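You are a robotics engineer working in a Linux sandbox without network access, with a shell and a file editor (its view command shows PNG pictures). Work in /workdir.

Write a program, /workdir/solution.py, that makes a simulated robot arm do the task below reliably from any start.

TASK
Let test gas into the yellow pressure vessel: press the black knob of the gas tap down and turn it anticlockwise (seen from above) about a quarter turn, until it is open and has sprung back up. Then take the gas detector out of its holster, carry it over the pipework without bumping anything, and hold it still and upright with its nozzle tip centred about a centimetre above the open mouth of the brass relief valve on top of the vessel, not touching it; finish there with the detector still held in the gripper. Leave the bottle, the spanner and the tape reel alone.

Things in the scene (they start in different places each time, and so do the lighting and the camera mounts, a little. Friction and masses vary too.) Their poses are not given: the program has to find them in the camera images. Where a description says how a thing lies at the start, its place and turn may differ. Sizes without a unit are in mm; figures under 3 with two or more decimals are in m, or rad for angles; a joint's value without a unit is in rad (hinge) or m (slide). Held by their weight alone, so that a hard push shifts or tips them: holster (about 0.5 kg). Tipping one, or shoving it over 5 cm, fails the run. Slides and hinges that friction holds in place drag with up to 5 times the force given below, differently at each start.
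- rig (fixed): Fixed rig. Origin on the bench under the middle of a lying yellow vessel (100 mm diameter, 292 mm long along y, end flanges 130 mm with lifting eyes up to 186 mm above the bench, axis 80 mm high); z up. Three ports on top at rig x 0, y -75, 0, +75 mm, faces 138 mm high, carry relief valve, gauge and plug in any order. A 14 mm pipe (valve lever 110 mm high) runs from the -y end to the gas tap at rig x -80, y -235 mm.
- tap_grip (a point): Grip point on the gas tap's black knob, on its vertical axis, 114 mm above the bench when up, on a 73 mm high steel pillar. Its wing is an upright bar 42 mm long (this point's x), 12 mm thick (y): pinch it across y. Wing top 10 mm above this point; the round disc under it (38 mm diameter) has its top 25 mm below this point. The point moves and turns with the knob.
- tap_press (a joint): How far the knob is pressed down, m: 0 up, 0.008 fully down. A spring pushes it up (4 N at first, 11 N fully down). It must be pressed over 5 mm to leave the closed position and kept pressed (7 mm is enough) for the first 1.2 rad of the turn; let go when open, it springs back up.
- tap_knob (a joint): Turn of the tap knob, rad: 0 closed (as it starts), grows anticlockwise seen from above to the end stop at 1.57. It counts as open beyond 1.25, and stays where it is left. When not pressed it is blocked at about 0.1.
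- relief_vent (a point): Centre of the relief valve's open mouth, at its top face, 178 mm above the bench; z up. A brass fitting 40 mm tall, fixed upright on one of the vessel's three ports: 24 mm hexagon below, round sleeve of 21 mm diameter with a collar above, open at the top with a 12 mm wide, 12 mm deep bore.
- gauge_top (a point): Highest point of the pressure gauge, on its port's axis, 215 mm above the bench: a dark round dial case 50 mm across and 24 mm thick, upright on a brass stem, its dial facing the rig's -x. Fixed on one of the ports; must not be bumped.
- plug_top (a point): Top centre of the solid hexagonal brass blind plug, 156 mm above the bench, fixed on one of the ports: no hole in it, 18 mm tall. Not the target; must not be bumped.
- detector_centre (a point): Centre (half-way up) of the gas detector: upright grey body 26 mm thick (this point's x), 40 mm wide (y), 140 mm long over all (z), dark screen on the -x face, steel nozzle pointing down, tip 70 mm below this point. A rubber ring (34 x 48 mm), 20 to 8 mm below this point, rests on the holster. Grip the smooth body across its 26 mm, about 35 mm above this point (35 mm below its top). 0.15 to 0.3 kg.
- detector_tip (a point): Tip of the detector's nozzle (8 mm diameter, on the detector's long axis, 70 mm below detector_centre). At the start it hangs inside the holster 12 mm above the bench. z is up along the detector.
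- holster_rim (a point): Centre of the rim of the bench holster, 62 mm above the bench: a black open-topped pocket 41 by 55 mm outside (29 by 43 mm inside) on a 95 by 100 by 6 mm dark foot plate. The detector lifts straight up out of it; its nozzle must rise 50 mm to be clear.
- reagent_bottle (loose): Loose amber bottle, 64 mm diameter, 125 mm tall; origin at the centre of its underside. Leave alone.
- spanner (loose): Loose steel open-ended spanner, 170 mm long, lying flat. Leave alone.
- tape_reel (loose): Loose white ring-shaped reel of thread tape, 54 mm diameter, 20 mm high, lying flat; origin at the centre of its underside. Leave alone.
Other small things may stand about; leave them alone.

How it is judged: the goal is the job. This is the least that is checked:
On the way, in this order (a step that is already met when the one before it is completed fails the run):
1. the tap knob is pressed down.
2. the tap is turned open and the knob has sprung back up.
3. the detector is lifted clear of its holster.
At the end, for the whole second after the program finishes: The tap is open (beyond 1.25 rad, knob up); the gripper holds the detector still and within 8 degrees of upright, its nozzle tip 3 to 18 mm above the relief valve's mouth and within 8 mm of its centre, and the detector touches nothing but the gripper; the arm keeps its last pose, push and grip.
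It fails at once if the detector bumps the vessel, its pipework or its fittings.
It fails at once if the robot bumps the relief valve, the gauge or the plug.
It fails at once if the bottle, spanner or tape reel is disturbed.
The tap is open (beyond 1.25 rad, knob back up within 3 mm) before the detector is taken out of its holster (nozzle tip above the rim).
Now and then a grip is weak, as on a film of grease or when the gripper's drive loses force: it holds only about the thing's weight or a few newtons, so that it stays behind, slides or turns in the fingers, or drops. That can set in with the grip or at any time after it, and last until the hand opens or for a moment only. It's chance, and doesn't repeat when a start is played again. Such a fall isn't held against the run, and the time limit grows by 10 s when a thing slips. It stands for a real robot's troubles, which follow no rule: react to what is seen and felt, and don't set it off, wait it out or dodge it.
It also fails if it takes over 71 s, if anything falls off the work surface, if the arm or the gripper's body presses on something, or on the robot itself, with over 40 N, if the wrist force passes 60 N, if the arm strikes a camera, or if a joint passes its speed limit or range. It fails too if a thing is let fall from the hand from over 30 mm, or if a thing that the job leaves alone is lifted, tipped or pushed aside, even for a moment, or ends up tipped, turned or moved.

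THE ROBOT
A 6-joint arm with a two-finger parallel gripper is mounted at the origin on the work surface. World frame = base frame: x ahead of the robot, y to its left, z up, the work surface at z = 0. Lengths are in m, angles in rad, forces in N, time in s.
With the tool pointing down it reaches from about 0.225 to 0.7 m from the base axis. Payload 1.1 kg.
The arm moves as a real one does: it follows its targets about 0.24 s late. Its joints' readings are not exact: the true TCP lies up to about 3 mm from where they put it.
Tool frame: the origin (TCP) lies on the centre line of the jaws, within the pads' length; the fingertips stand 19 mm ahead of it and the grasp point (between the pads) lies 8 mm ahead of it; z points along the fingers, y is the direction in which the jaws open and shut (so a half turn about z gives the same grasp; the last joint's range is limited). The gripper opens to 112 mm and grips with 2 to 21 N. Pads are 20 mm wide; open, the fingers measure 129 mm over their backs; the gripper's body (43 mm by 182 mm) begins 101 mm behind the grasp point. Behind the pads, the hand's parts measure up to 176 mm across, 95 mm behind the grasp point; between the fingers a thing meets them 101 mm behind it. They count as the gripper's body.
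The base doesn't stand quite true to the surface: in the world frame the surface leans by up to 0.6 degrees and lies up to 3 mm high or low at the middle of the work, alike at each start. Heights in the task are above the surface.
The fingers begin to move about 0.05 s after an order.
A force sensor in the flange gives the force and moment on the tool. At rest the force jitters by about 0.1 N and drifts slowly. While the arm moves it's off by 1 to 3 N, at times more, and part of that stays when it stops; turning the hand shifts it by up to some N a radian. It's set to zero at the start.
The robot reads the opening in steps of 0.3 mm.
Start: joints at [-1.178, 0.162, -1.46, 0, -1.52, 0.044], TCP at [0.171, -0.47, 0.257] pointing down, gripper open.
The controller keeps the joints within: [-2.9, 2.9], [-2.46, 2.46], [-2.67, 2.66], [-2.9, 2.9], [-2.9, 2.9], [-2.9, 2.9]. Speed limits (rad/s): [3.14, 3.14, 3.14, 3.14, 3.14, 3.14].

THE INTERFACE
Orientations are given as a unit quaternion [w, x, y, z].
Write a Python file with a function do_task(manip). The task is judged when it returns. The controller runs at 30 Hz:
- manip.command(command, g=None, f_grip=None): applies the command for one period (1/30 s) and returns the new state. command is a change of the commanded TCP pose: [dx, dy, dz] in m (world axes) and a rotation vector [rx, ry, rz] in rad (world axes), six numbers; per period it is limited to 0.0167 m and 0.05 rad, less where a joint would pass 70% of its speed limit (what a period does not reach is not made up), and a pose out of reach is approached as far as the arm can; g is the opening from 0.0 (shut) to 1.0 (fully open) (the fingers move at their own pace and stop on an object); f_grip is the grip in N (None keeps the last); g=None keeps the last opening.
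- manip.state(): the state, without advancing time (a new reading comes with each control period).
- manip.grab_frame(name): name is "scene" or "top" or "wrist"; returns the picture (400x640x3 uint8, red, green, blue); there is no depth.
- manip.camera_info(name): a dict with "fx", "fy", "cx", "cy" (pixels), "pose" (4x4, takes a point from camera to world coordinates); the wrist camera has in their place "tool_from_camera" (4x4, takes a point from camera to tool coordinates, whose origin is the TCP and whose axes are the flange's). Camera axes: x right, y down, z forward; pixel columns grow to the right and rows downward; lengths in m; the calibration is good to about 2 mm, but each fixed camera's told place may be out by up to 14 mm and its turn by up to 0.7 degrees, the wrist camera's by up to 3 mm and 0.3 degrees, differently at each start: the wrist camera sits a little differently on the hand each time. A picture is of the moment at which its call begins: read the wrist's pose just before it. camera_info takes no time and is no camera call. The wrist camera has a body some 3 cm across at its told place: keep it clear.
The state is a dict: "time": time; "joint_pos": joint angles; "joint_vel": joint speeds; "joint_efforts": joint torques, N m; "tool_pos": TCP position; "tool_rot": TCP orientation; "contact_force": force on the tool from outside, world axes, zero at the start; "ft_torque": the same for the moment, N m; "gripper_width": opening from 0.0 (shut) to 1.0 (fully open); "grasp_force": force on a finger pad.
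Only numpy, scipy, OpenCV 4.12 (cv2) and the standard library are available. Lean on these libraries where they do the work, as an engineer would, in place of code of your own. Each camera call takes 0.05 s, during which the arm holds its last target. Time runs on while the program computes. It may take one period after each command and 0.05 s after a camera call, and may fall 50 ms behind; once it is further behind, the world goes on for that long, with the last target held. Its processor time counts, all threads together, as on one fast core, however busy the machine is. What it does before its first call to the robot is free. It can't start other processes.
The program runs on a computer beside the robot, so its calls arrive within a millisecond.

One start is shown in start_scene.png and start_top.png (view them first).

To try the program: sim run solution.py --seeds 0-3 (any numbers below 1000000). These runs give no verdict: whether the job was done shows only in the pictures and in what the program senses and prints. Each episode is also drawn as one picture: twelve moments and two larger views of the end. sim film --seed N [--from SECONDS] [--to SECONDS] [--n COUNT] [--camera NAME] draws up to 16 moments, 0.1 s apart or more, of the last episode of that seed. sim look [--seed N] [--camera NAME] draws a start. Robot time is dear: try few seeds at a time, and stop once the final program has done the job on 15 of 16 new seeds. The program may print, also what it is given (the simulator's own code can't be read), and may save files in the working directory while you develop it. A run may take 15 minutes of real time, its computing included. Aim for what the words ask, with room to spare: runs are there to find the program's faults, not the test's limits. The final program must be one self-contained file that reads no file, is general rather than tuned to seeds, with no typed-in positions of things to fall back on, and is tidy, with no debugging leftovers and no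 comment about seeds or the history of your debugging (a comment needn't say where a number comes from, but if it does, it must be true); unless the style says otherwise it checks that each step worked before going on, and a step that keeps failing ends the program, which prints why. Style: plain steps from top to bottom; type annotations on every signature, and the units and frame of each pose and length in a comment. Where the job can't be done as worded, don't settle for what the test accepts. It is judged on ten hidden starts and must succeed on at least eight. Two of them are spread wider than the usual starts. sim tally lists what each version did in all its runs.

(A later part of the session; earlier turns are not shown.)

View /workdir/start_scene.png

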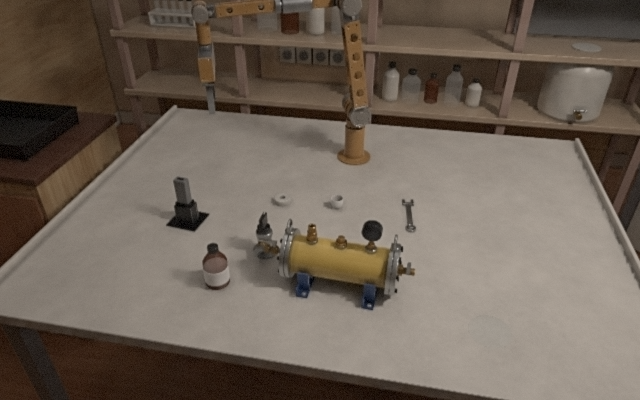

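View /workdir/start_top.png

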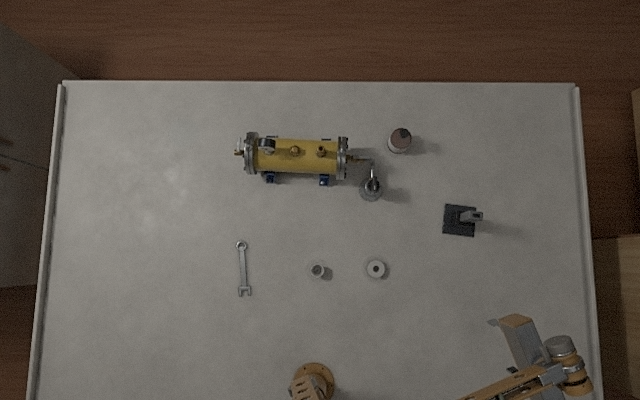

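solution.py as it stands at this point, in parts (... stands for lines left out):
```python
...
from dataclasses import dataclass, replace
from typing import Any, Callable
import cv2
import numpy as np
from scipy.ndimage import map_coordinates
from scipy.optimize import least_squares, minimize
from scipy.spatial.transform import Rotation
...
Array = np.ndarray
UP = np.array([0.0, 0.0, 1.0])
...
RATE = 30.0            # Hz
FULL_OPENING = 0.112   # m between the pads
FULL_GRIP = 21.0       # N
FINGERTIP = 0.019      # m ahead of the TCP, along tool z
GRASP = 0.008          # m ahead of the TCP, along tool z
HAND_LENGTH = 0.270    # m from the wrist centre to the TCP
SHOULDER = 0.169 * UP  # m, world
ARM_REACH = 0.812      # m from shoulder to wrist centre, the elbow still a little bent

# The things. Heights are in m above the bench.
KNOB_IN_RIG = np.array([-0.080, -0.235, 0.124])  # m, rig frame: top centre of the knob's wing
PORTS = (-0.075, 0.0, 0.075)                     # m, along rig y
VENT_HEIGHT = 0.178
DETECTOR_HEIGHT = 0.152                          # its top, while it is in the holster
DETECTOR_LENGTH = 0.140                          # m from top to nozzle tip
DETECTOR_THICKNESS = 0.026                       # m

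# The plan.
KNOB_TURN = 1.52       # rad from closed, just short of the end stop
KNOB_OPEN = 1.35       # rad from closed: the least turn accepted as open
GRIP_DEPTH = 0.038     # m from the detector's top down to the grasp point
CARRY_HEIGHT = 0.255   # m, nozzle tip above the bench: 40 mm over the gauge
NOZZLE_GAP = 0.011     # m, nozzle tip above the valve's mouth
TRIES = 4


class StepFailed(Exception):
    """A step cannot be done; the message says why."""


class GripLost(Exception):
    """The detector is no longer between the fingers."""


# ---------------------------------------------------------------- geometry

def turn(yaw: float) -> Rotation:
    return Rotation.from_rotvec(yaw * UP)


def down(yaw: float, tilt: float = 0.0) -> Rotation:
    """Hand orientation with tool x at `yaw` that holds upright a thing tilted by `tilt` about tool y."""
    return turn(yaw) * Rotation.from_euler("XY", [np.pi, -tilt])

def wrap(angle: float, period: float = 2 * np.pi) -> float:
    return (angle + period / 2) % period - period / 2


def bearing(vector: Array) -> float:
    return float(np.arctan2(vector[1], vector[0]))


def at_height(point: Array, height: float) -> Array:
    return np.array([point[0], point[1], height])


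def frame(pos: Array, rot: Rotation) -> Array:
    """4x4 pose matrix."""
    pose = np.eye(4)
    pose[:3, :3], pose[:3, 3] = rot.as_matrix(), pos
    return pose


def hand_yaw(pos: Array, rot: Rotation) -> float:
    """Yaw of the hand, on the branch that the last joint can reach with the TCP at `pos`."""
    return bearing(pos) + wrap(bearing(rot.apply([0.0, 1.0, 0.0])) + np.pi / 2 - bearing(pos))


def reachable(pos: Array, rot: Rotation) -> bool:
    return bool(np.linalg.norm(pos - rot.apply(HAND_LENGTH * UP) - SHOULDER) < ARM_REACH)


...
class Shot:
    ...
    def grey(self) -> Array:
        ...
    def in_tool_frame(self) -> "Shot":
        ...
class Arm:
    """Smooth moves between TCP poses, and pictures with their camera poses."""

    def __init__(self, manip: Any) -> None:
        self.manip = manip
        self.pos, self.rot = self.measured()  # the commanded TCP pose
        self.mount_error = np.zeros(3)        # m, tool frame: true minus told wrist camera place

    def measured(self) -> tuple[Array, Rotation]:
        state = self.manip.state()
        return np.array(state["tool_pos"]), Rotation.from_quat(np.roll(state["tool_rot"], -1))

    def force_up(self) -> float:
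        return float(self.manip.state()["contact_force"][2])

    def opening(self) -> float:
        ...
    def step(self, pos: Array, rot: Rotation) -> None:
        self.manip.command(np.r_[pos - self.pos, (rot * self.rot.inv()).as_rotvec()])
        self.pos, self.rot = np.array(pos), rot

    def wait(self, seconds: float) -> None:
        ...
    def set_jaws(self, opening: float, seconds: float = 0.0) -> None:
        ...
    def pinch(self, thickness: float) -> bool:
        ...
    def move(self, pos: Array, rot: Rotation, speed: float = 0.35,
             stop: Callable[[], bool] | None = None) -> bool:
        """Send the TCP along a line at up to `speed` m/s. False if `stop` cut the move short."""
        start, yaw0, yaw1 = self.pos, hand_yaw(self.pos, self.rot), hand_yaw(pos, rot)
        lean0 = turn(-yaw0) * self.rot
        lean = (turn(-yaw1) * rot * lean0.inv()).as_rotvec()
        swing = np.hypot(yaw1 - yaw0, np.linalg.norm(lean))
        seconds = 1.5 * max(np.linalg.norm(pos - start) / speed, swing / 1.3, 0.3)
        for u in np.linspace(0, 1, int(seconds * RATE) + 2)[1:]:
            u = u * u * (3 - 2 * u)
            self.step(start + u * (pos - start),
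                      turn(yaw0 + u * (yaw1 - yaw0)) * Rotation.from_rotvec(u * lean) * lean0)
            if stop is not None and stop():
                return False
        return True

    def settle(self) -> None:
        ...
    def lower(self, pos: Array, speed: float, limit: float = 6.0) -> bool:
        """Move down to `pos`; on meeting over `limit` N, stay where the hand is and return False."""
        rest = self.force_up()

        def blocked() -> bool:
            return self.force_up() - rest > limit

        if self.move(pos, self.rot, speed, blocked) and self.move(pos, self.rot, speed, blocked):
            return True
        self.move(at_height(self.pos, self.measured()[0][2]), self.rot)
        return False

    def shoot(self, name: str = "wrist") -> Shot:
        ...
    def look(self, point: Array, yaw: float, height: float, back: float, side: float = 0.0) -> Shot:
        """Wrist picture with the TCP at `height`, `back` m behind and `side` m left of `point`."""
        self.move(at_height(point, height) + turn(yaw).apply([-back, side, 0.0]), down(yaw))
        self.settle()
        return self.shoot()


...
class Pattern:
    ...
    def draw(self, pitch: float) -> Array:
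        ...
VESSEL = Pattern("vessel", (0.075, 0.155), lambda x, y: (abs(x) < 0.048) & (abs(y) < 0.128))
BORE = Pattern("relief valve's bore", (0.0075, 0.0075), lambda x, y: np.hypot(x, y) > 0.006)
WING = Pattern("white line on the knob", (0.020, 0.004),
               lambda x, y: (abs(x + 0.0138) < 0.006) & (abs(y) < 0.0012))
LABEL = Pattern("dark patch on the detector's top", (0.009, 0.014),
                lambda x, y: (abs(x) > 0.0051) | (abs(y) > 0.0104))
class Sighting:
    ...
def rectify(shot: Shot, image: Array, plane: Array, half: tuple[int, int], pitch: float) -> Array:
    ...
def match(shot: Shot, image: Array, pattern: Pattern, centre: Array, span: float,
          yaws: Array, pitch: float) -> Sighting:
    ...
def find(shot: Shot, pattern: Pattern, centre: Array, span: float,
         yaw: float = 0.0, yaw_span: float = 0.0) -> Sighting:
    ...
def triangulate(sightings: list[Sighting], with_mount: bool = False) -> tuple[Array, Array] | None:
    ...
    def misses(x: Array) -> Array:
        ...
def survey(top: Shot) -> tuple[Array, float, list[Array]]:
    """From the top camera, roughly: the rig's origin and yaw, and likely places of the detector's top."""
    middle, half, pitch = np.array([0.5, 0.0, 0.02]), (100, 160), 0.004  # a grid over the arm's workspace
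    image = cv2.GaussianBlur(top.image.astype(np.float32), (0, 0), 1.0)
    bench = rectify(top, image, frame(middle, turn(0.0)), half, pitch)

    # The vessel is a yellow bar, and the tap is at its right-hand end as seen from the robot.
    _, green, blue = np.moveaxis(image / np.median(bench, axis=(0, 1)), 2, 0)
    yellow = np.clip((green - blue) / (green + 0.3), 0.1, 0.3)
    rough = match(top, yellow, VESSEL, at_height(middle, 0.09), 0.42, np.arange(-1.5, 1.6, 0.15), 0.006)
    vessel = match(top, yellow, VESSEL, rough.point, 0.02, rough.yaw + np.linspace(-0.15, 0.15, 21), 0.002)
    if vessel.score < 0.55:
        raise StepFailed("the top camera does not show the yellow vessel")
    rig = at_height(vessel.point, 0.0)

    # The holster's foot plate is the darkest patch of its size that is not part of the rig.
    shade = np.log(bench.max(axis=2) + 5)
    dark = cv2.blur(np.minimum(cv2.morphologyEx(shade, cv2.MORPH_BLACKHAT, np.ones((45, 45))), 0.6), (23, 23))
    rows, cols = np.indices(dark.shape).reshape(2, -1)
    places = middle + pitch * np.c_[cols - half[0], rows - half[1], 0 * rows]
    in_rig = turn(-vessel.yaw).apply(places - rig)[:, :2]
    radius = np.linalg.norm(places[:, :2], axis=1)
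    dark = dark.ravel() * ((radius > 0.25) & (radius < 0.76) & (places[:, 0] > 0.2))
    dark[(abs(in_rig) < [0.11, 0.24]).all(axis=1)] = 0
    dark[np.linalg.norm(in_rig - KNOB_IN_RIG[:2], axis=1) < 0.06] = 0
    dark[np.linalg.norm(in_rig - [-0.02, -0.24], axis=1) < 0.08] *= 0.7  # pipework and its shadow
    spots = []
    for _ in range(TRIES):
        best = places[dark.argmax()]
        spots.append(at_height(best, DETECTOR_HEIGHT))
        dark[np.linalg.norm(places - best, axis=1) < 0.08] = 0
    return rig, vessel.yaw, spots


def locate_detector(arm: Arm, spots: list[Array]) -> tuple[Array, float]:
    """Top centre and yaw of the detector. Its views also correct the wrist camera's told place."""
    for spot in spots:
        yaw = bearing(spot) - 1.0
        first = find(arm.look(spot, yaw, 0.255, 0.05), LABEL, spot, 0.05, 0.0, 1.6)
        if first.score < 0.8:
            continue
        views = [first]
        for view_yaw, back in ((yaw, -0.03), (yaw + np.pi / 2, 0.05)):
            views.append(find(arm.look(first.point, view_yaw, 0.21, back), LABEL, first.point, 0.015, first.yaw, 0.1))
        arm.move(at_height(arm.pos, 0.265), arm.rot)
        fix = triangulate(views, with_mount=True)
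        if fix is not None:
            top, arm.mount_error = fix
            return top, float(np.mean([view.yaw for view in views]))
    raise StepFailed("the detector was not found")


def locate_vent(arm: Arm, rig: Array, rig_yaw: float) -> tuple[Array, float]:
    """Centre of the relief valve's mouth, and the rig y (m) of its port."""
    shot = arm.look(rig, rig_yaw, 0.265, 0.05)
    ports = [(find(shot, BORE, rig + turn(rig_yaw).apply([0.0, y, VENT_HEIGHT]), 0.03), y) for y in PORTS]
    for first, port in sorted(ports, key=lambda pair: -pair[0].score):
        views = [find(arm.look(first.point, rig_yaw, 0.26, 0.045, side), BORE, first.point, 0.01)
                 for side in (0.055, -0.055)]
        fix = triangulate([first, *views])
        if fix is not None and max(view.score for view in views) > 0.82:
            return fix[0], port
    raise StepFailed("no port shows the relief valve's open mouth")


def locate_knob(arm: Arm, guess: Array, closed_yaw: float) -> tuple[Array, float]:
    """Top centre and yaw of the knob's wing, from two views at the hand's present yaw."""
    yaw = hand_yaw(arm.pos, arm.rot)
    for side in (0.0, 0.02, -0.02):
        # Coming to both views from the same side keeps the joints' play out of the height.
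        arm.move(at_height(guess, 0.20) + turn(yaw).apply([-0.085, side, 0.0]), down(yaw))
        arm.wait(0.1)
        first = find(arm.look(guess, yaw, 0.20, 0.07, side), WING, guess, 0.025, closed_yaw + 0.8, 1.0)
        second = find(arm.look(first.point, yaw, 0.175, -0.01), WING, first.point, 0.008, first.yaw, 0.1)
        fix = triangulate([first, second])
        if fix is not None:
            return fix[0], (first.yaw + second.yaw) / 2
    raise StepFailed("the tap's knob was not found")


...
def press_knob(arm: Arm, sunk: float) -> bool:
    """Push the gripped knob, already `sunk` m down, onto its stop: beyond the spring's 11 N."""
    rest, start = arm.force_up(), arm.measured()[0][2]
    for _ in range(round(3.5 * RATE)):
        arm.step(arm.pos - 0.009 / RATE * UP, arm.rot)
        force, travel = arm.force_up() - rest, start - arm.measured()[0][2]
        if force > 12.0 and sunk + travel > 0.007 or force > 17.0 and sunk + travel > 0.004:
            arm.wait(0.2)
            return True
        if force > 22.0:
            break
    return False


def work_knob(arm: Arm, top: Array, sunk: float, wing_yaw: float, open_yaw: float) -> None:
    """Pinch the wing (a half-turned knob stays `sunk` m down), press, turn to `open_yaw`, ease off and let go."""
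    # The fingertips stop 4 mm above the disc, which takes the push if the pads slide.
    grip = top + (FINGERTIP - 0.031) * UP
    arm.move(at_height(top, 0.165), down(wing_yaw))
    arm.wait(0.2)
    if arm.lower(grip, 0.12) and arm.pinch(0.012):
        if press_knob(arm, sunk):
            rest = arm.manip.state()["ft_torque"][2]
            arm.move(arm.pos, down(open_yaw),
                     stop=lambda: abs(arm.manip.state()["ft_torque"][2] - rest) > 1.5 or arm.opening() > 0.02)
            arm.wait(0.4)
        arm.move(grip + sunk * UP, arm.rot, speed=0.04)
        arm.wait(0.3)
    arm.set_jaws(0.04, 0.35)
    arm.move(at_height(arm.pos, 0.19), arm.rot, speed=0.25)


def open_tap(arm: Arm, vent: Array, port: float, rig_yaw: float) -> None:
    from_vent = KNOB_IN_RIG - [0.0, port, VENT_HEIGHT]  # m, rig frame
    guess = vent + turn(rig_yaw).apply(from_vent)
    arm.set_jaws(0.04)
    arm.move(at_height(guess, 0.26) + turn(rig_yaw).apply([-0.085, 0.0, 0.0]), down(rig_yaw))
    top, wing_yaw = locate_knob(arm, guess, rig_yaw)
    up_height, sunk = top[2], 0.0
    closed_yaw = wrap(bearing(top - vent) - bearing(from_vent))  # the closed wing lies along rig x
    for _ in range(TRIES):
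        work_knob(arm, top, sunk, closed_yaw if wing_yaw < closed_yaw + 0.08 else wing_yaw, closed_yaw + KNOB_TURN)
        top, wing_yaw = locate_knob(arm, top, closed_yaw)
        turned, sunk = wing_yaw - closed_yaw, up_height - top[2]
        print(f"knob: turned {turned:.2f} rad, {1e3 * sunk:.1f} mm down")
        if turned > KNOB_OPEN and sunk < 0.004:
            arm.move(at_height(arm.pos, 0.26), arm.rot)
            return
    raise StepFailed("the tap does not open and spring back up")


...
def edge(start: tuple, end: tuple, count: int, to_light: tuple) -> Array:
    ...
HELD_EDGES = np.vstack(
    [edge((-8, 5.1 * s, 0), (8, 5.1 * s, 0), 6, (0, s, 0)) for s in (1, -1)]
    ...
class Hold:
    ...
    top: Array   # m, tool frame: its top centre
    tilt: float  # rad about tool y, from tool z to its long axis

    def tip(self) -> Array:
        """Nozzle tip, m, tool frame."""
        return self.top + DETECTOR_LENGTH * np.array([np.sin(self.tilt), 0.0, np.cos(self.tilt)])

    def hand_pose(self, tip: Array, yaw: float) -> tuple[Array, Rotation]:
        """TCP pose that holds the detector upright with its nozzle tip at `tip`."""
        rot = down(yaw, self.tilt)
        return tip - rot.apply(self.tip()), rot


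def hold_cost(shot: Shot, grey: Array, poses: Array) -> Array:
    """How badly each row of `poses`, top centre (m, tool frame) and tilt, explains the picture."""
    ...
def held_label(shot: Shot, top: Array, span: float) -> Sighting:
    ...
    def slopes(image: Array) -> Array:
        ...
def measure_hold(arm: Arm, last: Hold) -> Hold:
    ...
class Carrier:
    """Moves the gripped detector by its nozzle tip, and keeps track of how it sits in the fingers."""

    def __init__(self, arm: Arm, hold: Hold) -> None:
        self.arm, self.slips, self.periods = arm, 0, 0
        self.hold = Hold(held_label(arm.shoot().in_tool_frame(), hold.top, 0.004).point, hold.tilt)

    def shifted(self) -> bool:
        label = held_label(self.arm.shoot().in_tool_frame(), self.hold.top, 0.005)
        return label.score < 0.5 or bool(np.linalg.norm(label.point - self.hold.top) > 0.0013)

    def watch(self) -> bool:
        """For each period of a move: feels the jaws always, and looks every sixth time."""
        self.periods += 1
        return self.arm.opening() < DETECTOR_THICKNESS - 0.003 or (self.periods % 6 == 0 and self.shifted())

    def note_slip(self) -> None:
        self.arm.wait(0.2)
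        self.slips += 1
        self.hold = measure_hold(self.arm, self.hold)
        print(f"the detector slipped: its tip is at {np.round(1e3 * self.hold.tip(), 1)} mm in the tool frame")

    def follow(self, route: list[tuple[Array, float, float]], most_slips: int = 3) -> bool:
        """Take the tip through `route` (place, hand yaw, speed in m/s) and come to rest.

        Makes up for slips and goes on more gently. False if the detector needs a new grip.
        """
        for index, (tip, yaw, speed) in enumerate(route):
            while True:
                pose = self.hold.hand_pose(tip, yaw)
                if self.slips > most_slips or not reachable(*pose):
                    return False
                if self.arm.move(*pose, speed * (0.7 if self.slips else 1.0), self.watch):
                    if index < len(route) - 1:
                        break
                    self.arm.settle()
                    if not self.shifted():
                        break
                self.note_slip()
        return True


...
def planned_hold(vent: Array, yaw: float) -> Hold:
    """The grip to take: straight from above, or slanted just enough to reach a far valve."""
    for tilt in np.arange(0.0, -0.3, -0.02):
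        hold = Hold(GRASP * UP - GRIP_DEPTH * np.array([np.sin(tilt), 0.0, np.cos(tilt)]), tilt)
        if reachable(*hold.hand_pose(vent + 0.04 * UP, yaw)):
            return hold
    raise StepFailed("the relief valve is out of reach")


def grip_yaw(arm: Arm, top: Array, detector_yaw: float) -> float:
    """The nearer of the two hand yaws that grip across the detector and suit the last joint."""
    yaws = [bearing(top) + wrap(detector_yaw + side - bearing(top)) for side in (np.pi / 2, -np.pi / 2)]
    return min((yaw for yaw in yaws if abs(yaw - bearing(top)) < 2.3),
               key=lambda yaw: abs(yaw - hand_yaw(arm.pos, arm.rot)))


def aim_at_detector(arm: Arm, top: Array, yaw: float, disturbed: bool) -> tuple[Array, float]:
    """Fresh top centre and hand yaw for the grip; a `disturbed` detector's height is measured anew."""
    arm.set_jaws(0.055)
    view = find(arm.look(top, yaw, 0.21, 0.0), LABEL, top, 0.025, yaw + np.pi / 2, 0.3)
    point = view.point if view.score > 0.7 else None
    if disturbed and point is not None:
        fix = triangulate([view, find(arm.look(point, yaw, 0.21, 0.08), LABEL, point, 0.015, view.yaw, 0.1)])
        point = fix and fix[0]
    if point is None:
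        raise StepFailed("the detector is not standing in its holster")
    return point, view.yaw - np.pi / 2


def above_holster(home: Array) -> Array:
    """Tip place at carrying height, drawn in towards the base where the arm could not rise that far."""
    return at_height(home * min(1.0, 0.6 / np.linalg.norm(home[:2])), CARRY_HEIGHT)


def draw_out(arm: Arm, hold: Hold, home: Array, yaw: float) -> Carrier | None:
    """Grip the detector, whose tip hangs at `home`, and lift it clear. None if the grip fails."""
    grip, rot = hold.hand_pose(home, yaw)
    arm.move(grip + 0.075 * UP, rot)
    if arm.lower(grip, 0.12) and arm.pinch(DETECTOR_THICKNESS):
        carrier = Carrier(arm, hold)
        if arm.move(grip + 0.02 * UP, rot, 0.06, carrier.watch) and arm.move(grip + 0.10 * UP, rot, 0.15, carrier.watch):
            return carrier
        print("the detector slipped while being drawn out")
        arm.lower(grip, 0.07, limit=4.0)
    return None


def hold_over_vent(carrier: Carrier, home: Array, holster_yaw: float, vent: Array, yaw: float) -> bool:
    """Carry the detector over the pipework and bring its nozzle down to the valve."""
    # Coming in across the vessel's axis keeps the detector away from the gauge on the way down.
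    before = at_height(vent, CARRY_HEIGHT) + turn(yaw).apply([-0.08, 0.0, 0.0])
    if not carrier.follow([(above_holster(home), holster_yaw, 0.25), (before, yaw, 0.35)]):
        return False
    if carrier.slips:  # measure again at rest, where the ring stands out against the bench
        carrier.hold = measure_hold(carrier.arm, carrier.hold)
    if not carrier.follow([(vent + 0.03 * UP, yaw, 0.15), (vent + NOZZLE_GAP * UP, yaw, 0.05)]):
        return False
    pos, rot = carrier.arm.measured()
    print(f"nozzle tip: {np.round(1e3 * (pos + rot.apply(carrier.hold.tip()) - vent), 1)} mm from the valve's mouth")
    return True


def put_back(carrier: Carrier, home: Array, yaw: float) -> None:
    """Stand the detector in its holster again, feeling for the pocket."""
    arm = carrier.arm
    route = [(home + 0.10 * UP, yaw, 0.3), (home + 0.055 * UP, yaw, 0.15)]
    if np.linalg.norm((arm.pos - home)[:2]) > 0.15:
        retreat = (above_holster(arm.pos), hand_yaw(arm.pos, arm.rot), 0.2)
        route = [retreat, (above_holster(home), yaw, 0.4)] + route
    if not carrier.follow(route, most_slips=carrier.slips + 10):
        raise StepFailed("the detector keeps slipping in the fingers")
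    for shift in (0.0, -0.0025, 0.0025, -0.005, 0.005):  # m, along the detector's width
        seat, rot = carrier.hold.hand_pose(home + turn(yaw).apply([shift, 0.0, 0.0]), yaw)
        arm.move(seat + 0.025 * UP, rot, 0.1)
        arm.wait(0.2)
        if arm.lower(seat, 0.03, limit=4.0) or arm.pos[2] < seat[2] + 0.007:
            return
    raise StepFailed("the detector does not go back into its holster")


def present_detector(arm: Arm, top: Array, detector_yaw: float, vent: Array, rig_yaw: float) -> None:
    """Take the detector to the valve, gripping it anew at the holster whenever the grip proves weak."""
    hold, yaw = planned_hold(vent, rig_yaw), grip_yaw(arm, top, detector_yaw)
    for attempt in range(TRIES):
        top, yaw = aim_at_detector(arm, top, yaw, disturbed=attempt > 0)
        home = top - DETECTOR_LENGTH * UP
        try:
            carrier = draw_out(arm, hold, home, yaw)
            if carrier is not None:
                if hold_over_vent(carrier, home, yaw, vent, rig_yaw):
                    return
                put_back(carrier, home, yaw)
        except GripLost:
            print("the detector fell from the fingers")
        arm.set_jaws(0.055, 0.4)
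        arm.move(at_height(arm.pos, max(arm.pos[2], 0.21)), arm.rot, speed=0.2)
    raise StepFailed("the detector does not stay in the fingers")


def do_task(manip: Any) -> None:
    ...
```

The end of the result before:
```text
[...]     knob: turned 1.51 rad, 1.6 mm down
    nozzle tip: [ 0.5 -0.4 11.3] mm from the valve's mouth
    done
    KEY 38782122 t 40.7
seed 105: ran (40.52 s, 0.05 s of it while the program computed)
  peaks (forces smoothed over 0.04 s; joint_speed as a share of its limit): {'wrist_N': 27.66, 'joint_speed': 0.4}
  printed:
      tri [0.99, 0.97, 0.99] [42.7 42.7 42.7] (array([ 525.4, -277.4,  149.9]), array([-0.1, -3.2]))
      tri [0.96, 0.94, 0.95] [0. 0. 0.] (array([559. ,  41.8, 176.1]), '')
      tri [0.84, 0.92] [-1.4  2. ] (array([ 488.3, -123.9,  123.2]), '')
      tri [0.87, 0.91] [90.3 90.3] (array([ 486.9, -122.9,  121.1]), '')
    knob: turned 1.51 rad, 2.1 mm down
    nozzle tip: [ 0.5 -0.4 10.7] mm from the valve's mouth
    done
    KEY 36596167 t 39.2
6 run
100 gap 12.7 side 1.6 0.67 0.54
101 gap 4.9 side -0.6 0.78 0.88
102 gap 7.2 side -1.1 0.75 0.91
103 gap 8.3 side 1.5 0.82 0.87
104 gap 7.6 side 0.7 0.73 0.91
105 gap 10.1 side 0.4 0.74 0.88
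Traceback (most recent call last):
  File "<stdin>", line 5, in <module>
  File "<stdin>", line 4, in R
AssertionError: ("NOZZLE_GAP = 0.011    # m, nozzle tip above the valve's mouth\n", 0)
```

```bash
cd /workdir; cat > ed.py <<'E'
s=open('solution.py').read()
def R(a,b):
    global s
    if s.count(a)!=1: print('MISS',a,s.count(a)); return
    s=s.replace(a,b)
s=s.replace("set_jaws(0.055","set_jaws(JAWS_AT_DETECTOR").replace("set_jaws(0.04","set_jaws(JAWS_AT_KNOB")
R("DETECTOR_THICKNESS = 0.026                       # m\n","DETECTOR_THICKNESS = 0.026                       # m\nWING_THICKNESS = 0.012                           # m\n")
R("arm.pinch(0.012)","arm.pinch(WING_THICKNESS)")
R("VENT_HEIGHT = 0.178\n","VENT_HEIGHT = 0.178                              # m, the relief valve's mouth\n")
R("# its top, while","# m, its top while")
R("def turn(yaw: float) -> Rotation:\n",'def turn(yaw: float) -> Rotation:\n    """Rotation by `yaw` rad about z."""\n')
R("-> float:\n    return (angle + period",'-> float:\n    """`angle` (rad) brought to within half a `period` of zero."""\n    return (angle + period')
R("-> float:\n    return float(np.arctan2",'-> float:\n    """Yaw (rad) of a world vector."""\n    return float(np.arctan2')
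R("-> Array:\n    return np.array([point[0]",'-> Array:\n    """`point` (m, world) moved straight up or down to z = `height` m."""\n    return np.array([point[0]')
R('"""4x4 pose matrix."""','"""4x4 pose from a position (m) and an orientation given in the same frame."""')
R("with the TCP at `pos`.","with the TCP at `pos` (m, world).")
R("-> bool:\n    return bool(np.linalg.norm(pos - rot",'-> bool:\n    """Whether the arm is long enough for this TCP pose (m, world)."""\n    return bool(np.linalg.norm(pos - rot')
R("# the commanded TCP pose","# the commanded TCP pose (m, world)")
R("Rotation]:\n        state = self","Rotation]:\n        \"\"\"TCP pose (m, world) as the joints read it.\"\"\"\n        state = self")
R("-> float:\n        return float(self.manip","-> float:\n        \"\"\"Force on the tool along world z, N.\"\"\"\n        return float(self.manip")
R("-> None:\n        self.manip.command(np.r_","-> None:\n        \"\"\"Command a TCP pose (m, world) for one period.\"\"\"\n        self.manip.command(np.r_")
R("Send the TCP along a line at up to `speed` m/s. False if `stop` cut the move short.","Send the TCP straight to `pos` (m, world) at up to `speed` m/s. False if `stop` cut it short.")
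R("Move down to `pos`; on meeting over `limit` N, stay where the hand is and return False.","Move down to `pos` (m, world); on meeting over `limit` N, stay there and return False.")
R("        if self.move(pos, self.rot, speed, blocked) and self.move(pos, self.rot, speed, blocked):","        # The second move adds no travel: it keeps feeling while the lagging arm arrives.\n        if self.move(pos, self.rot, speed, blocked) and self.move(pos, self.rot, speed, blocked):")
R("with the TCP at `height`, `back` m behind and `side` m left of `point`.","with the TCP at z = `height` m, `back` m behind and `side` m left of `point` (world).")
R("the rig's origin and yaw, and likely places of the detector's top.","the rig's origin and yaw, and likely places of the detector's top (m, world).")
R("Top centre and yaw of the detector. Its views also correct the wrist camera's told place.\"\"\"\n","Top centre (m, world) and yaw of the detector. Its views also correct the wrist camera's told place.\"\"\"\n    arm.set_jaws(JAWS_AT_DETECTOR)\n")
R("Centre of the relief valve's mouth, and","Centre of the relief valve's mouth (m, world), and")
R("Top centre and yaw of the knob's wing,","Top centre (m, world) and yaw of the knob's wing,")
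R('"""Pinch the wing (a half-turned knob stays `sunk` m down), press, turn to `open_yaw`, ease off and let go."""','"""Pinch the wing below its `top` (m, world), press, turn to `open_yaw`, ease off and let go.\n\n    A half-turned knob is held down by the tap: `sunk` is how far, m.\n    """')
R("rig_yaw: float) -> None:\n    from_vent",'rig_yaw: float) -> None:\n    """Work the knob until it is seen open and up. `vent` (m, world) is on the port at rig y = `port` m."""\n    from_vent')
R("if force > 12.0 and sunk + travel > 0.007 or force > 17.0 and sunk + travel > 0.004:","if (force > 12.0 and sunk + travel > 0.007) or (force > 17.0 and sunk + travel > 0.004):")
R("with its nozzle tip at `tip`.","with its nozzle tip at `tip` (m, world).")
R("through `route` (place, hand yaw, speed in m/s) and come to rest.","through `route` and come to rest. Each leg: place (m, world), hand yaw, speed (m/s).")
R("    def shifted(self) -> bool:\n",'    def shifted(self) -> bool:\n        """Whether a new wrist picture shows the detector\'s top away from its known place."""\n')
R("    def note_slip(self) -> None:\n",'    def note_slip(self) -> None:\n        """Let the arm stop, then measure the new hold."""\n')
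R("just enough to reach a far valve.","just enough to reach a far `vent` (m, world).")
R("that grip across the detector and suit the last joint.","that grip across the detector at `top` (m, world) and suit the last joint.")
R("Fresh top centre and hand yaw","Fresh top centre (m, world) and hand yaw")
R("point = fix and fix[0]","point = None if fix is None else fix[0]")
R("Tip place at carrying height, drawn in towards the base where the arm could not rise that far.","Tip place (m, world) at carrying height over `place`, drawn in where the arm cannot rise that far.")
R("def above_holster(home: Array)","def aloft(place: Array)");R("at_height(home * min(1.0, 0.6 / np.linalg.norm(home[:2]))","at_height(place * min(1.0, 0.6 / np.linalg.norm(place[:2]))")
s=s.replace("above_holster(","aloft(")
R("whose tip hangs at `home`, and","whose tip hangs at `home` (m, world), and")
R("        if arm.move(grip + 0.02 * UP, rot, 0.06, carrier.watch) and arm.move(grip + 0.10 * UP, rot, 0.15, carrier.watch):","        if (arm.move(grip + 0.02 * UP, rot, 0.06, carrier.watch)\n                and arm.move(grip + 0.10 * UP, rot, 0.15, carrier.watch)):")
R("Carry the detector over the pipework and bring its nozzle down to the valve.","Carry the nozzle from `home` over the pipework and down to `vent` (both m, world).")
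R("Stand the detector in its holster again, feeling for the pocket.","Stand the detector in its holster again, its tip at `home` (m, world), feeling for the pocket.")
R("Take the detector to the valve, gripping it anew at the holster whenever the grip proves weak.","Take the detector from `top` to `vent` (both m, world), gripping it anew if the grip proves weak.")
R('''            print("the detector fell from the fingers")
''','''            if np.linalg.norm((arm.pos - home)[:2]) > 0.05:
                raise StepFailed("the detector fell from the fingers, away from its holster") from None
            print("the detector fell from the fingers over its holster")
''')
R('''        # Coming to both views from the same side keeps the joints' play out of the height.
        arm.move(at_height(guess, 0.20) + turn(yaw).apply([-0.085, side, 0.0]), down(yaw))
        arm.wait(0.1)
''','')
R("[-0.085, 0.0, 0.0]","[-0.07, 0.0, 0.0]")
a=s.index("KNOB_TURN =");b=s.index("TRIES = 4")
s=s[:a]+'''KNOB_TURN = 1.52          # rad from closed, just short of the end stop
KNOB_OPEN = 1.35          # rad from closed: the least turn accepted as open
JAWS_AT_KNOB = 0.040      # m between the pads, ready to grip
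JAWS_AT_DETECTOR = 0.055  # m between the pads, ready to grip
GRIP_DEPTH = 0.038        # m from the detector's top down to the grasp point
CARRY_HEIGHT = 0.255      # m, nozzle tip above the bench: 40 mm over the gauge
NOZZLE_GAP = 0.013        # m, computed tip height over the valve's mouth; the real tip hangs 2 to 3 mm lower
'''+s[b:]
open('solution.py','w').write(s)
E
python3 ed.py; awk 'length>120' solution.py; sed -n '245,$p' solution.py
```

```text
    point: Array  # m, in the shot's world frame: the pattern's centre, at the height assumed for it
    yaw: float    # of the pattern's x
    score: float  # correlation, 1 at best
    shot: Shot


def rectify(shot: Shot, image: Array, plane: Array, half: tuple[int, int], pitch: float) -> Array:
    """`image` laid onto the xy plane of the pose `plane`: +-`half` pixels of `pitch` m each."""
    to_plane = np.array([[pitch, 0, -half[0] * pitch], [0, pitch, -half[1] * pitch], [0, 0, 0], [0, 0, 1]])
    warp = shot.lens @ (np.linalg.inv(shot.pose) @ plane @ to_plane)[:3]
    return cv2.warpPerspective(image, warp, (2 * half[0] + 1, 2 * half[1] + 1),
                               flags=cv2.INTER_LINEAR | cv2.WARP_INVERSE_MAP, borderMode=cv2.BORDER_REPLICATE)


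def match(shot: Shot, image: Array, pattern: Pattern, centre: Array, span: float,
          yaws: Array, pitch: float) -> Sighting:
    """Best place for `pattern` within `span` m of `centre`, at its height and one of `yaws`."""
    template, n = pattern.draw(pitch), round(span / pitch)
    half = (template.shape[1] // 2 + n, template.shape[0] // 2 + n)
    sightings = []
    for yaw in yaws:
        patch = rectify(shot, image, frame(centre, turn(yaw)), half, pitch)
        _, score, _, (col, row) = cv2.minMaxLoc(cv2.matchTemplate(patch, template, cv2.TM_CCOEFF_NORMED))
        point = centre + turn(yaw).apply([(col - n) * pitch, (row - n) * pitch, 0.0])
        sightings.append(Sighting(point, yaw, score, shot))
    return max(sightings, key=lambda s: s.score)


def find(shot: Shot, pattern: Pattern, centre: Array, span: float,
         yaw: float = 0.0, yaw_span: float = 0.0) -> Sighting:
    """Rough, then fine search for `pattern` within `span` m of `centre` and `yaw_span` of `yaw`."""
    grey = shot.grey()
    rough = match(shot, grey, pattern, centre, span, yaw + np.arange(-yaw_span, yaw_span + 1e-6, 0.1), 0.0008)
    fine_yaws = np.linspace(-0.12, 0.12, 17) if yaw_span else np.zeros(1)
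    return match(shot, grey, pattern, rough.point, 0.002, rough.yaw + fine_yaws, 0.0002)


def triangulate(sightings: list[Sighting], with_mount: bool = False) -> tuple[Array, Array] | None:
    """The point where the sight lines meet, and the wrist camera's sideways shift (m, tool frame).

    The shift is fitted only `with_mount`, which needs views at different yaws.
    Gives None if a sighting is poor or the lines do not meet.
    """
    def misses(x: Array) -> Array:
        rows = [0.05 * x[3:]]
        for s in sightings:
            ray = s.point - s.shot.pose[:3, 3]
            shift = s.shot.tool[:3, :2] @ x[3:] * with_mount
            rows.append(np.cross(x[:3] - s.point - shift, ray / np.linalg.norm(ray)))
        return 1e3 * np.concatenate(rows)  # mm

    fit = least_squares(misses, np.r_[sightings[0].point, 0.0, 0.0])
    if (min(s.score for s in sightings) < 0.6 or np.abs(fit.fun).max() > 1.5
            or abs(fit.x[2] - sightings[0].point[2]) > 0.016):
        return None
    return fit.x[:3], np.r_[fit.x[3:], 0.0]


# ---------------------------------------------------------------- finding the things

def survey(top: Shot) -> tuple[Array, float, list[Array]]:
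    """From the top camera, roughly: the rig's origin and yaw, and likely places of the detector's top (m, world)."""
    middle, half, pitch = np.array([0.5, 0.0, 0.02]), (100, 160), 0.004  # a grid over the arm's workspace
    image = cv2.GaussianBlur(top.image.astype(np.float32), (0, 0), 1.0)
    bench = rectify(top, image, frame(middle, turn(0.0)), half, pitch)

    # The vessel is a yellow bar, and the tap is at its right-hand end as seen from the robot.
    _, green, blue = np.moveaxis(image / np.median(bench, axis=(0, 1)), 2, 0)
    yellow = np.clip((green - blue) / (green + 0.3), 0.1, 0.3)
    rough = match(top, yellow, VESSEL, at_height(middle, 0.09), 0.42, np.arange(-1.5, 1.6, 0.15), 0.006)
    vessel = match(top, yellow, VESSEL, rough.point, 0.02, rough.yaw + np.linspace(-0.15, 0.15, 21), 0.002)
    if vessel.score < 0.55:
        raise StepFailed("the top camera does not show the yellow vessel")
    rig = at_height(vessel.point, 0.0)

    # The holster's foot plate is the darkest patch of its size that is not part of the rig.
    shade = np.log(bench.max(axis=2) + 5)
    dark = cv2.blur(np.minimum(cv2.morphologyEx(shade, cv2.MORPH_BLACKHAT, np.ones((45, 45))), 0.6), (23, 23))
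    rows, cols = np.indices(dark.shape).reshape(2, -1)
    places = middle + pitch * np.c_[cols - half[0], rows - half[1], 0 * rows]
    in_rig = turn(-vessel.yaw).apply(places - rig)[:, :2]
    radius = np.linalg.norm(places[:, :2], axis=1)
    dark = dark.ravel() * ((radius > 0.25) & (radius < 0.76) & (places[:, 0] > 0.2))
    dark[(abs(in_rig) < [0.11, 0.24]).all(axis=1)] = 0
    dark[np.linalg.norm(in_rig - KNOB_IN_RIG[:2], axis=1) < 0.06] = 0
    dark[np.linalg.norm(in_rig - [-0.02, -0.24], axis=1) < 0.08] *= 0.7  # pipework and its shadow
    spots = []
    for _ in range(TRIES):
        best = places[dark.argmax()]
        spots.append(at_height(best, DETECTOR_HEIGHT))
        dark[np.linalg.norm(places - best, axis=1) < 0.08] = 0
    return rig, vessel.yaw, spots


def locate_detector(arm: Arm, spots: list[Array]) -> tuple[Array, float]:
    """Top centre (m, world) and yaw of the detector. Its views also correct the wrist camera's told place."""
    arm.set_jaws(JAWS_AT_DETECTOR)
    for spot in spots:
        yaw = bearing(spot) - 1.0
        first = find(arm.look(spot, yaw, 0.255, 0.05), LABEL, spot, 0.05, 0.0, 1.6)
        if first.score < 0.8:
            continue
        views = [first]
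        for view_yaw, back in ((yaw, -0.03), (yaw + np.pi / 2, 0.05)):
            views.append(find(arm.look(first.point, view_yaw, 0.21, back), LABEL, first.point, 0.015, first.yaw, 0.1))
        arm.move(at_height(arm.pos, 0.265), arm.rot)
        fix = triangulate(views, with_mount=True)
        if fix is not None:
            top, arm.mount_error = fix
            return top, float(np.mean([view.yaw for view in views]))
    raise StepFailed("the detector was not found")


def locate_vent(arm: Arm, rig: Array, rig_yaw: float) -> tuple[Array, float]:
    """Centre of the relief valve's mouth (m, world), and the rig y (m) of its port."""
    shot = arm.look(rig, rig_yaw, 0.265, 0.05)
    ports = [(find(shot, BORE, rig + turn(rig_yaw).apply([0.0, y, VENT_HEIGHT]), 0.03), y) for y in PORTS]
    for first, port in sorted(ports, key=lambda pair: -pair[0].score):
        views = [find(arm.look(first.point, rig_yaw, 0.26, 0.045, side), BORE, first.point, 0.01)
                 for side in (0.055, -0.055)]
        fix = triangulate([first, *views])
        if fix is not None and max(view.score for view in views) > 0.82:
            return fix[0], port
    raise StepFailed("no port shows the relief valve's open mouth")


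def locate_knob(arm: Arm, guess: Array, closed_yaw: float) -> tuple[Array, float]:
    """Top centre (m, world) and yaw of the knob's wing, from two views at the hand's present yaw."""
    yaw = hand_yaw(arm.pos, arm.rot)
    for side in (0.0, 0.02, -0.02):
        first = find(arm.look(guess, yaw, 0.20, 0.07, side), WING, guess, 0.025, closed_yaw + 0.8, 1.0)
        second = find(arm.look(first.point, yaw, 0.175, -0.01), WING, first.point, 0.008, first.yaw, 0.1)
        fix = triangulate([first, second])
        if fix is not None:
            return fix[0], (first.yaw + second.yaw) / 2
    raise StepFailed("the tap's knob was not found")


# ---------------------------------------------------------------- the tap

def press_knob(arm: Arm, sunk: float) -> bool:
    """Push the gripped knob, already `sunk` m down, onto its stop: beyond the spring's 11 N."""
    rest, start = arm.force_up(), arm.measured()[0][2]
    for _ in range(round(3.5 * RATE)):
        arm.step(arm.pos - 0.009 / RATE * UP, arm.rot)
        force, travel = arm.force_up() - rest, start - arm.measured()[0][2]
        if (force > 12.0 and sunk + travel > 0.007) or (force > 17.0 and sunk + travel > 0.004):
            arm.wait(0.2)
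            return True
        if force > 22.0:
            break
    return False


def work_knob(arm: Arm, top: Array, sunk: float, wing_yaw: float, open_yaw: float) -> None:
    """Pinch the wing below its `top` (m, world), press, turn to `open_yaw`, ease off and let go.

    A half-turned knob is held down by the tap: `sunk` is how far, m.
    """
    # The fingertips stop 4 mm above the disc, which takes the push if the pads slide.
    grip = top + (FINGERTIP - 0.031) * UP
    arm.move(at_height(top, 0.165), down(wing_yaw))
    arm.wait(0.2)
    if arm.lower(grip, 0.12) and arm.pinch(WING_THICKNESS):
        if press_knob(arm, sunk):
            rest = arm.manip.state()["ft_torque"][2]
            arm.move(arm.pos, down(open_yaw),
                     stop=lambda: abs(arm.manip.state()["ft_torque"][2] - rest) > 1.5 or arm.opening() > 0.02)
            arm.wait(0.4)
        arm.move(grip + sunk * UP, arm.rot, speed=0.04)
        arm.wait(0.3)
    arm.set_jaws(JAWS_AT_KNOB, 0.35)
    arm.move(at_height(arm.pos, 0.19), arm.rot, speed=0.25)


def open_tap(arm: Arm, vent: Array, port: float, rig_yaw: float) -> None:
    """Work the knob until it is seen open and up. `vent` (m, world) is on the port at rig y = `port` m."""
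    from_vent = KNOB_IN_RIG - [0.0, port, VENT_HEIGHT]  # m, rig frame
    guess = vent + turn(rig_yaw).apply(from_vent)
    arm.set_jaws(JAWS_AT_KNOB)
    arm.move(at_height(guess, 0.26) + turn(rig_yaw).apply([-0.07, 0.0, 0.0]), down(rig_yaw))
    top, wing_yaw = locate_knob(arm, guess, rig_yaw)
    up_height, sunk = top[2], 0.0
    closed_yaw = wrap(bearing(top - vent) - bearing(from_vent))  # the closed wing lies along rig x
    for _ in range(TRIES):
        work_knob(arm, top, sunk, closed_yaw if wing_yaw < closed_yaw + 0.08 else wing_yaw, closed_yaw + KNOB_TURN)
        top, wing_yaw = locate_knob(arm, top, closed_yaw)
        turned, sunk = wing_yaw - closed_yaw, up_height - top[2]
        print(f"knob: turned {turned:.2f} rad, {1e3 * sunk:.1f} mm down")
        if turned > KNOB_OPEN and sunk < 0.004:
            arm.move(at_height(arm.pos, 0.26), arm.rot)
            return
    raise StepFailed("the tap does not open and spring back up")


# ---------------------------------------------------------------- the detector in the hand

def edge(start: tuple, end: tuple, count: int, to_light: tuple) -> Array:
    """Points along an edge (given in mm, returned in m), each with a 1 mm step to its light side."""
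    return 1e-3 * np.hstack([np.linspace(start, end, count), np.tile(to_light, (count, 1))])


# What the wrist camera sees of the held detector: the patch on its top and its rubber ring.
# Origin at the top centre, x towards the camera, y across the jaws, z towards the nozzle.
HELD_EDGES = np.vstack(
    [edge((-8, 5.1 * s, 0), (8, 5.1 * s, 0), 6, (0, s, 0)) for s in (1, -1)]
    + [edge((10.4 * s, -3.5, 0), (10.4 * s, 3.5, 0), 6, (s, 0, 0)) for s in (1, -1)]
    + [edge((8, 16.55 * s, 78), (21, 16.55 * s, 78), 6, (0, s, 0)) for s in (1, -1)]
    + [edge((20.2, -8, 78), (20.2, 8, 78), 6, (-1, 0, 0)), edge((23.3, -12, 90), (23.3, 12, 90), 8, (1, 0, 0))])


@dataclass
class Hold:
    """How the detector sits in the fingers."""
    top: Array   # m, tool frame: its top centre
    tilt: float  # rad about tool y, from tool z to its long axis

    def tip(self) -> Array:
        """Nozzle tip, m, tool frame."""
        return self.top + DETECTOR_LENGTH * np.array([np.sin(self.tilt), 0.0, np.cos(self.tilt)])

    def hand_pose(self, tip: Array, yaw: float) -> tuple[Array, Rotation]:
        """TCP pose that holds the detector upright with its nozzle tip at `tip` (m, world)."""
        rot = down(yaw, self.tilt)
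        return tip - rot.apply(self.tip()), rot


def hold_cost(shot: Shot, grey: Array, poses: Array) -> Array:
    """How badly each row of `poses`, top centre (m, tool frame) and tilt, explains the picture."""
    rots = Rotation.from_rotvec(poses[:, 3:] * [0, 1, 0]).as_matrix()
    sides = []
    for step in (0.4, -0.4):
        points = (HELD_EDGES[:, :3] + step * HELD_EDGES[:, 3:]) @ rots.transpose(0, 2, 1) + poses[:, None, :3]
        u, v, w = np.moveaxis((points - shot.pose[:3, 3]) @ (shot.pose[:3, :3] @ shot.lens.T), 2, 0)
        sides.append(map_coordinates(grey, [v / w, u / w], order=1, mode="nearest"))
    contrast = sides[0] - sides[1]
    # Sliding down and turning both leave the detector's axis near the grasp point.
    off_centre = poses[:, 0] + (GRASP - poses[:, 2]) * np.tan(poses[:, 3])
    return 0.25 * np.log1p((off_centre / 0.002) ** 2) - (contrast / np.sqrt(abs(contrast) + 2)).mean(axis=1)


def held_label(shot: Shot, top: Array, span: float) -> Sighting:
    """The patch on the held detector, within `span` m of `top` (tool frame, like `shot`).

    Matches the slopes of log brightness, since the hand's shadow often lies across the patch.
    """
    def slopes(image: Array) -> Array:
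        return np.dstack(np.gradient(image))

    pitch = 0.0003
    template, n = LABEL.draw(pitch), round(span / pitch)
    half = (template.shape[1] // 2 + n, template.shape[0] // 2 + n)
    patch = rectify(shot, shot.grey(), frame(top, turn(np.pi / 2)), half, pitch)
    patch = np.log(cv2.GaussianBlur(patch, (0, 0), 1.5) + 15)
    _, score, _, (col, row) = cv2.minMaxLoc(cv2.matchTemplate(slopes(patch), slopes(template), cv2.TM_CCORR_NORMED))
    return Sighting(top + pitch * np.array([n - row, col - n, 0.0]), np.pi / 2, score, shot)


def measure_hold(arm: Arm, last: Hold) -> Hold:
    """Fit the detector's pose in the fingers to a wrist picture."""
    if abs(arm.opening() - DETECTOR_THICKNESS) > 0.003:
        raise GripLost
    shot = arm.shoot().in_tool_frame()
    grey, eye = cv2.GaussianBlur(shot.grey(), (0, 0), 0.9), shot.pose[:3, 3]
    label = max((held_label(shot, last.top + slide * UP, 0.025) for slide in np.arange(-0.006, 0.045, 0.006)),
                key=lambda s: s.score)
    if label.score < 0.55:
        raise GripLost

    # Try depths along the sight line to the top, and tilts; then refine the best pair.
    depth, tilt = (a.ravel() for a in np.meshgrid(np.linspace(-0.012, 0.012, 17), np.arange(-0.5, 0.5, 0.007)))
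    ray = (label.point - eye) / (label.point - eye)[2]
    poses = np.c_[label.point + depth[:, None] * ray, tilt]
    best = poses[hold_cost(shot, grey, poses).argmin()]
    unit = np.array([0.001, 0.001, 0.001, 0.01])
    fit = minimize(lambda x: hold_cost(shot, grey, (best + x * unit)[None])[0], np.zeros(4), method="Nelder-Mead",
                   options={"initial_simplex": np.vstack([np.zeros(4), 0.7 * np.eye(4)]), "xatol": 0.02})
    pose = best + fit.x * unit
    return Hold(held_label(shot, pose[:3], 0.002).point, pose[3])


class Carrier:
    """Moves the gripped detector by its nozzle tip, and keeps track of how it sits in the fingers."""

    def __init__(self, arm: Arm, hold: Hold) -> None:
        self.arm, self.slips, self.periods = arm, 0, 0
        self.hold = Hold(held_label(arm.shoot().in_tool_frame(), hold.top, 0.004).point, hold.tilt)

    def shifted(self) -> bool:
        """Whether a new wrist picture shows the detector's top away from its known place."""
        label = held_label(self.arm.shoot().in_tool_frame(), self.hold.top, 0.005)
        return label.score < 0.5 or bool(np.linalg.norm(label.point - self.hold.top) > 0.0013)

    def watch(self) -> bool:
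        """For each period of a move: feels the jaws always, and looks every sixth time."""
        self.periods += 1
        return self.arm.opening() < DETECTOR_THICKNESS - 0.003 or (self.periods % 6 == 0 and self.shifted())

    def note_slip(self) -> None:
        """Let the arm stop, then measure the new hold."""
        self.arm.wait(0.2)
        self.slips += 1
        self.hold = measure_hold(self.arm, self.hold)
        print(f"the detector slipped: its tip is at {np.round(1e3 * self.hold.tip(), 1)} mm in the tool frame")

    def follow(self, route: list[tuple[Array, float, float]], most_slips: int = 3) -> bool:
        """Take the tip through `route` and come to rest. Each leg: place (m, world), hand yaw, speed (m/s).

        Makes up for slips and goes on more gently. False if the detector needs a new grip.
        """
        for index, (tip, yaw, speed) in enumerate(route):
            while True:
                pose = self.hold.hand_pose(tip, yaw)
                if self.slips > most_slips or not reachable(*pose):
                    return False
                if self.arm.move(*pose, speed * (0.7 if self.slips else 1.0), self.watch):
                    if index < len(route) - 1:
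                        break
                    self.arm.settle()
                    if not self.shifted():
                        break
                self.note_slip()
        return True


# ---------------------------------------------------------------- taking and carrying the detector

def planned_hold(vent: Array, yaw: float) -> Hold:
    """The grip to take: straight from above, or slanted just enough to reach a far `vent` (m, world)."""
    for tilt in np.arange(0.0, -0.3, -0.02):
        hold = Hold(GRASP * UP - GRIP_DEPTH * np.array([np.sin(tilt), 0.0, np.cos(tilt)]), tilt)
        if reachable(*hold.hand_pose(vent + 0.04 * UP, yaw)):
            return hold
    raise StepFailed("the relief valve is out of reach")


def grip_yaw(arm: Arm, top: Array, detector_yaw: float) -> float:
    """The nearer of the two hand yaws that grip across the detector at `top` (m, world) and suit the last joint."""
    yaws = [bearing(top) + wrap(detector_yaw + side - bearing(top)) for side in (np.pi / 2, -np.pi / 2)]
    return min((yaw for yaw in yaws if abs(yaw - bearing(top)) < 2.3),
               key=lambda yaw: abs(yaw - hand_yaw(arm.pos, arm.rot)))


def aim_at_detector(arm: Arm, top: Array, yaw: float, disturbed: bool) -> tuple[Array, float]:
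    """Fresh top centre (m, world) and hand yaw for the grip; a `disturbed` detector's height is measured anew."""
    arm.set_jaws(JAWS_AT_DETECTOR)
    view = find(arm.look(top, yaw, 0.21, 0.0), LABEL, top, 0.025, yaw + np.pi / 2, 0.3)
    point = view.point if view.score > 0.7 else None
    if disturbed and point is not None:
        fix = triangulate([view, find(arm.look(point, yaw, 0.21, 0.08), LABEL, point, 0.015, view.yaw, 0.1)])
        point = None if fix is None else fix[0]
    if point is None:
        raise StepFailed("the detector is not standing in its holster")
    return point, view.yaw - np.pi / 2


def aloft(place: Array) -> Array:
    """Tip place (m, world) at carrying height over `place`, drawn in where the arm cannot rise that far."""
    return at_height(place * min(1.0, 0.6 / np.linalg.norm(place[:2])), CARRY_HEIGHT)


def draw_out(arm: Arm, hold: Hold, home: Array, yaw: float) -> Carrier | None:
    """Grip the detector, whose tip hangs at `home` (m, world), and lift it clear. None if the grip fails."""
    grip, rot = hold.hand_pose(home, yaw)
    arm.move(grip + 0.075 * UP, rot)
    if arm.lower(grip, 0.12) and arm.pinch(DETECTOR_THICKNESS):
        carrier = Carrier(arm, hold)
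        if (arm.move(grip + 0.02 * UP, rot, 0.06, carrier.watch)
                and arm.move(grip + 0.10 * UP, rot, 0.15, carrier.watch)):
            return carrier
        print("the detector slipped while being drawn out")
        arm.lower(grip, 0.07, limit=4.0)
    return None


def hold_over_vent(carrier: Carrier, home: Array, holster_yaw: float, vent: Array, yaw: float) -> bool:
    """Carry the nozzle from `home` over the pipework and down to `vent` (both m, world)."""
    # Coming in across the vessel's axis keeps the detector away from the gauge on the way down.
    before = at_height(vent, CARRY_HEIGHT) + turn(yaw).apply([-0.08, 0.0, 0.0])
    if not carrier.follow([(aloft(home), holster_yaw, 0.25), (before, yaw, 0.35)]):
        return False
    if carrier.slips:  # measure again at rest, where the ring stands out against the bench
        carrier.hold = measure_hold(carrier.arm, carrier.hold)
    if not carrier.follow([(vent + 0.03 * UP, yaw, 0.15), (vent + NOZZLE_GAP * UP, yaw, 0.05)]):
        return False
    pos, rot = carrier.arm.measured()
    print(f"nozzle tip: {np.round(1e3 * (pos + rot.apply(carrier.hold.tip()) - vent), 1)} mm from the valve's mouth")
    return True


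def put_back(carrier: Carrier, home: Array, yaw: float) -> None:
    """Stand the detector in its holster again, its tip at `home` (m, world), feeling for the pocket."""
    arm = carrier.arm
    route = [(home + 0.10 * UP, yaw, 0.3), (home + 0.055 * UP, yaw, 0.15)]
    if np.linalg.norm((arm.pos - home)[:2]) > 0.15:
        retreat = (aloft(arm.pos), hand_yaw(arm.pos, arm.rot), 0.2)
        route = [retreat, (aloft(home), yaw, 0.4)] + route
    if not carrier.follow(route, most_slips=carrier.slips + 10):
        raise StepFailed("the detector keeps slipping in the fingers")
    for shift in (0.0, -0.0025, 0.0025, -0.005, 0.005):  # m, along the detector's width
        seat, rot = carrier.hold.hand_pose(home + turn(yaw).apply([shift, 0.0, 0.0]), yaw)
        arm.move(seat + 0.025 * UP, rot, 0.1)
        arm.wait(0.2)
        if arm.lower(seat, 0.03, limit=4.0) or arm.pos[2] < seat[2] + 0.007:
            return
    raise StepFailed("the detector does not go back into its holster")


def present_detector(arm: Arm, top: Array, detector_yaw: float, vent: Array, rig_yaw: float) -> None:
    """Take the detector from `top` to `vent` (both m, world), gripping it anew if the grip proves weak."""
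    hold, yaw = planned_hold(vent, rig_yaw), grip_yaw(arm, top, detector_yaw)
    for attempt in range(TRIES):
        top, yaw = aim_at_detector(arm, top, yaw, disturbed=attempt > 0)
        home = top - DETECTOR_LENGTH * UP
        try:
            carrier = draw_out(arm, hold, home, yaw)
            if carrier is not None:
                if hold_over_vent(carrier, home, yaw, vent, rig_yaw):
                    return
                put_back(carrier, home, yaw)
        except GripLost:
            if np.linalg.norm((arm.pos - home)[:2]) > 0.05:
                raise StepFailed("the detector fell from the fingers, away from its holster") from None
            print("the detector fell from the fingers over its holster")
        arm.set_jaws(JAWS_AT_DETECTOR, 0.4)
        arm.move(at_height(arm.pos, max(arm.pos[2], 0.21)), arm.rot, speed=0.2)
    raise StepFailed("the detector does not stay in the fingers")


def do_task(manip: Any) -> None:
    arm = Arm(manip)
    try:
        rig, rig_yaw, spots = survey(arm.shoot("top"))
        top, detector_yaw = locate_detector(arm, spots)
        vent, port = locate_vent(arm, rig, rig_yaw)
        open_tap(arm, vent, port, rig_yaw)
        present_detector(arm, top, detector_yaw, vent, rig_yaw)
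        print("done")
    except StepFailed as failure:
        print(f"stopped: {failure}")
```

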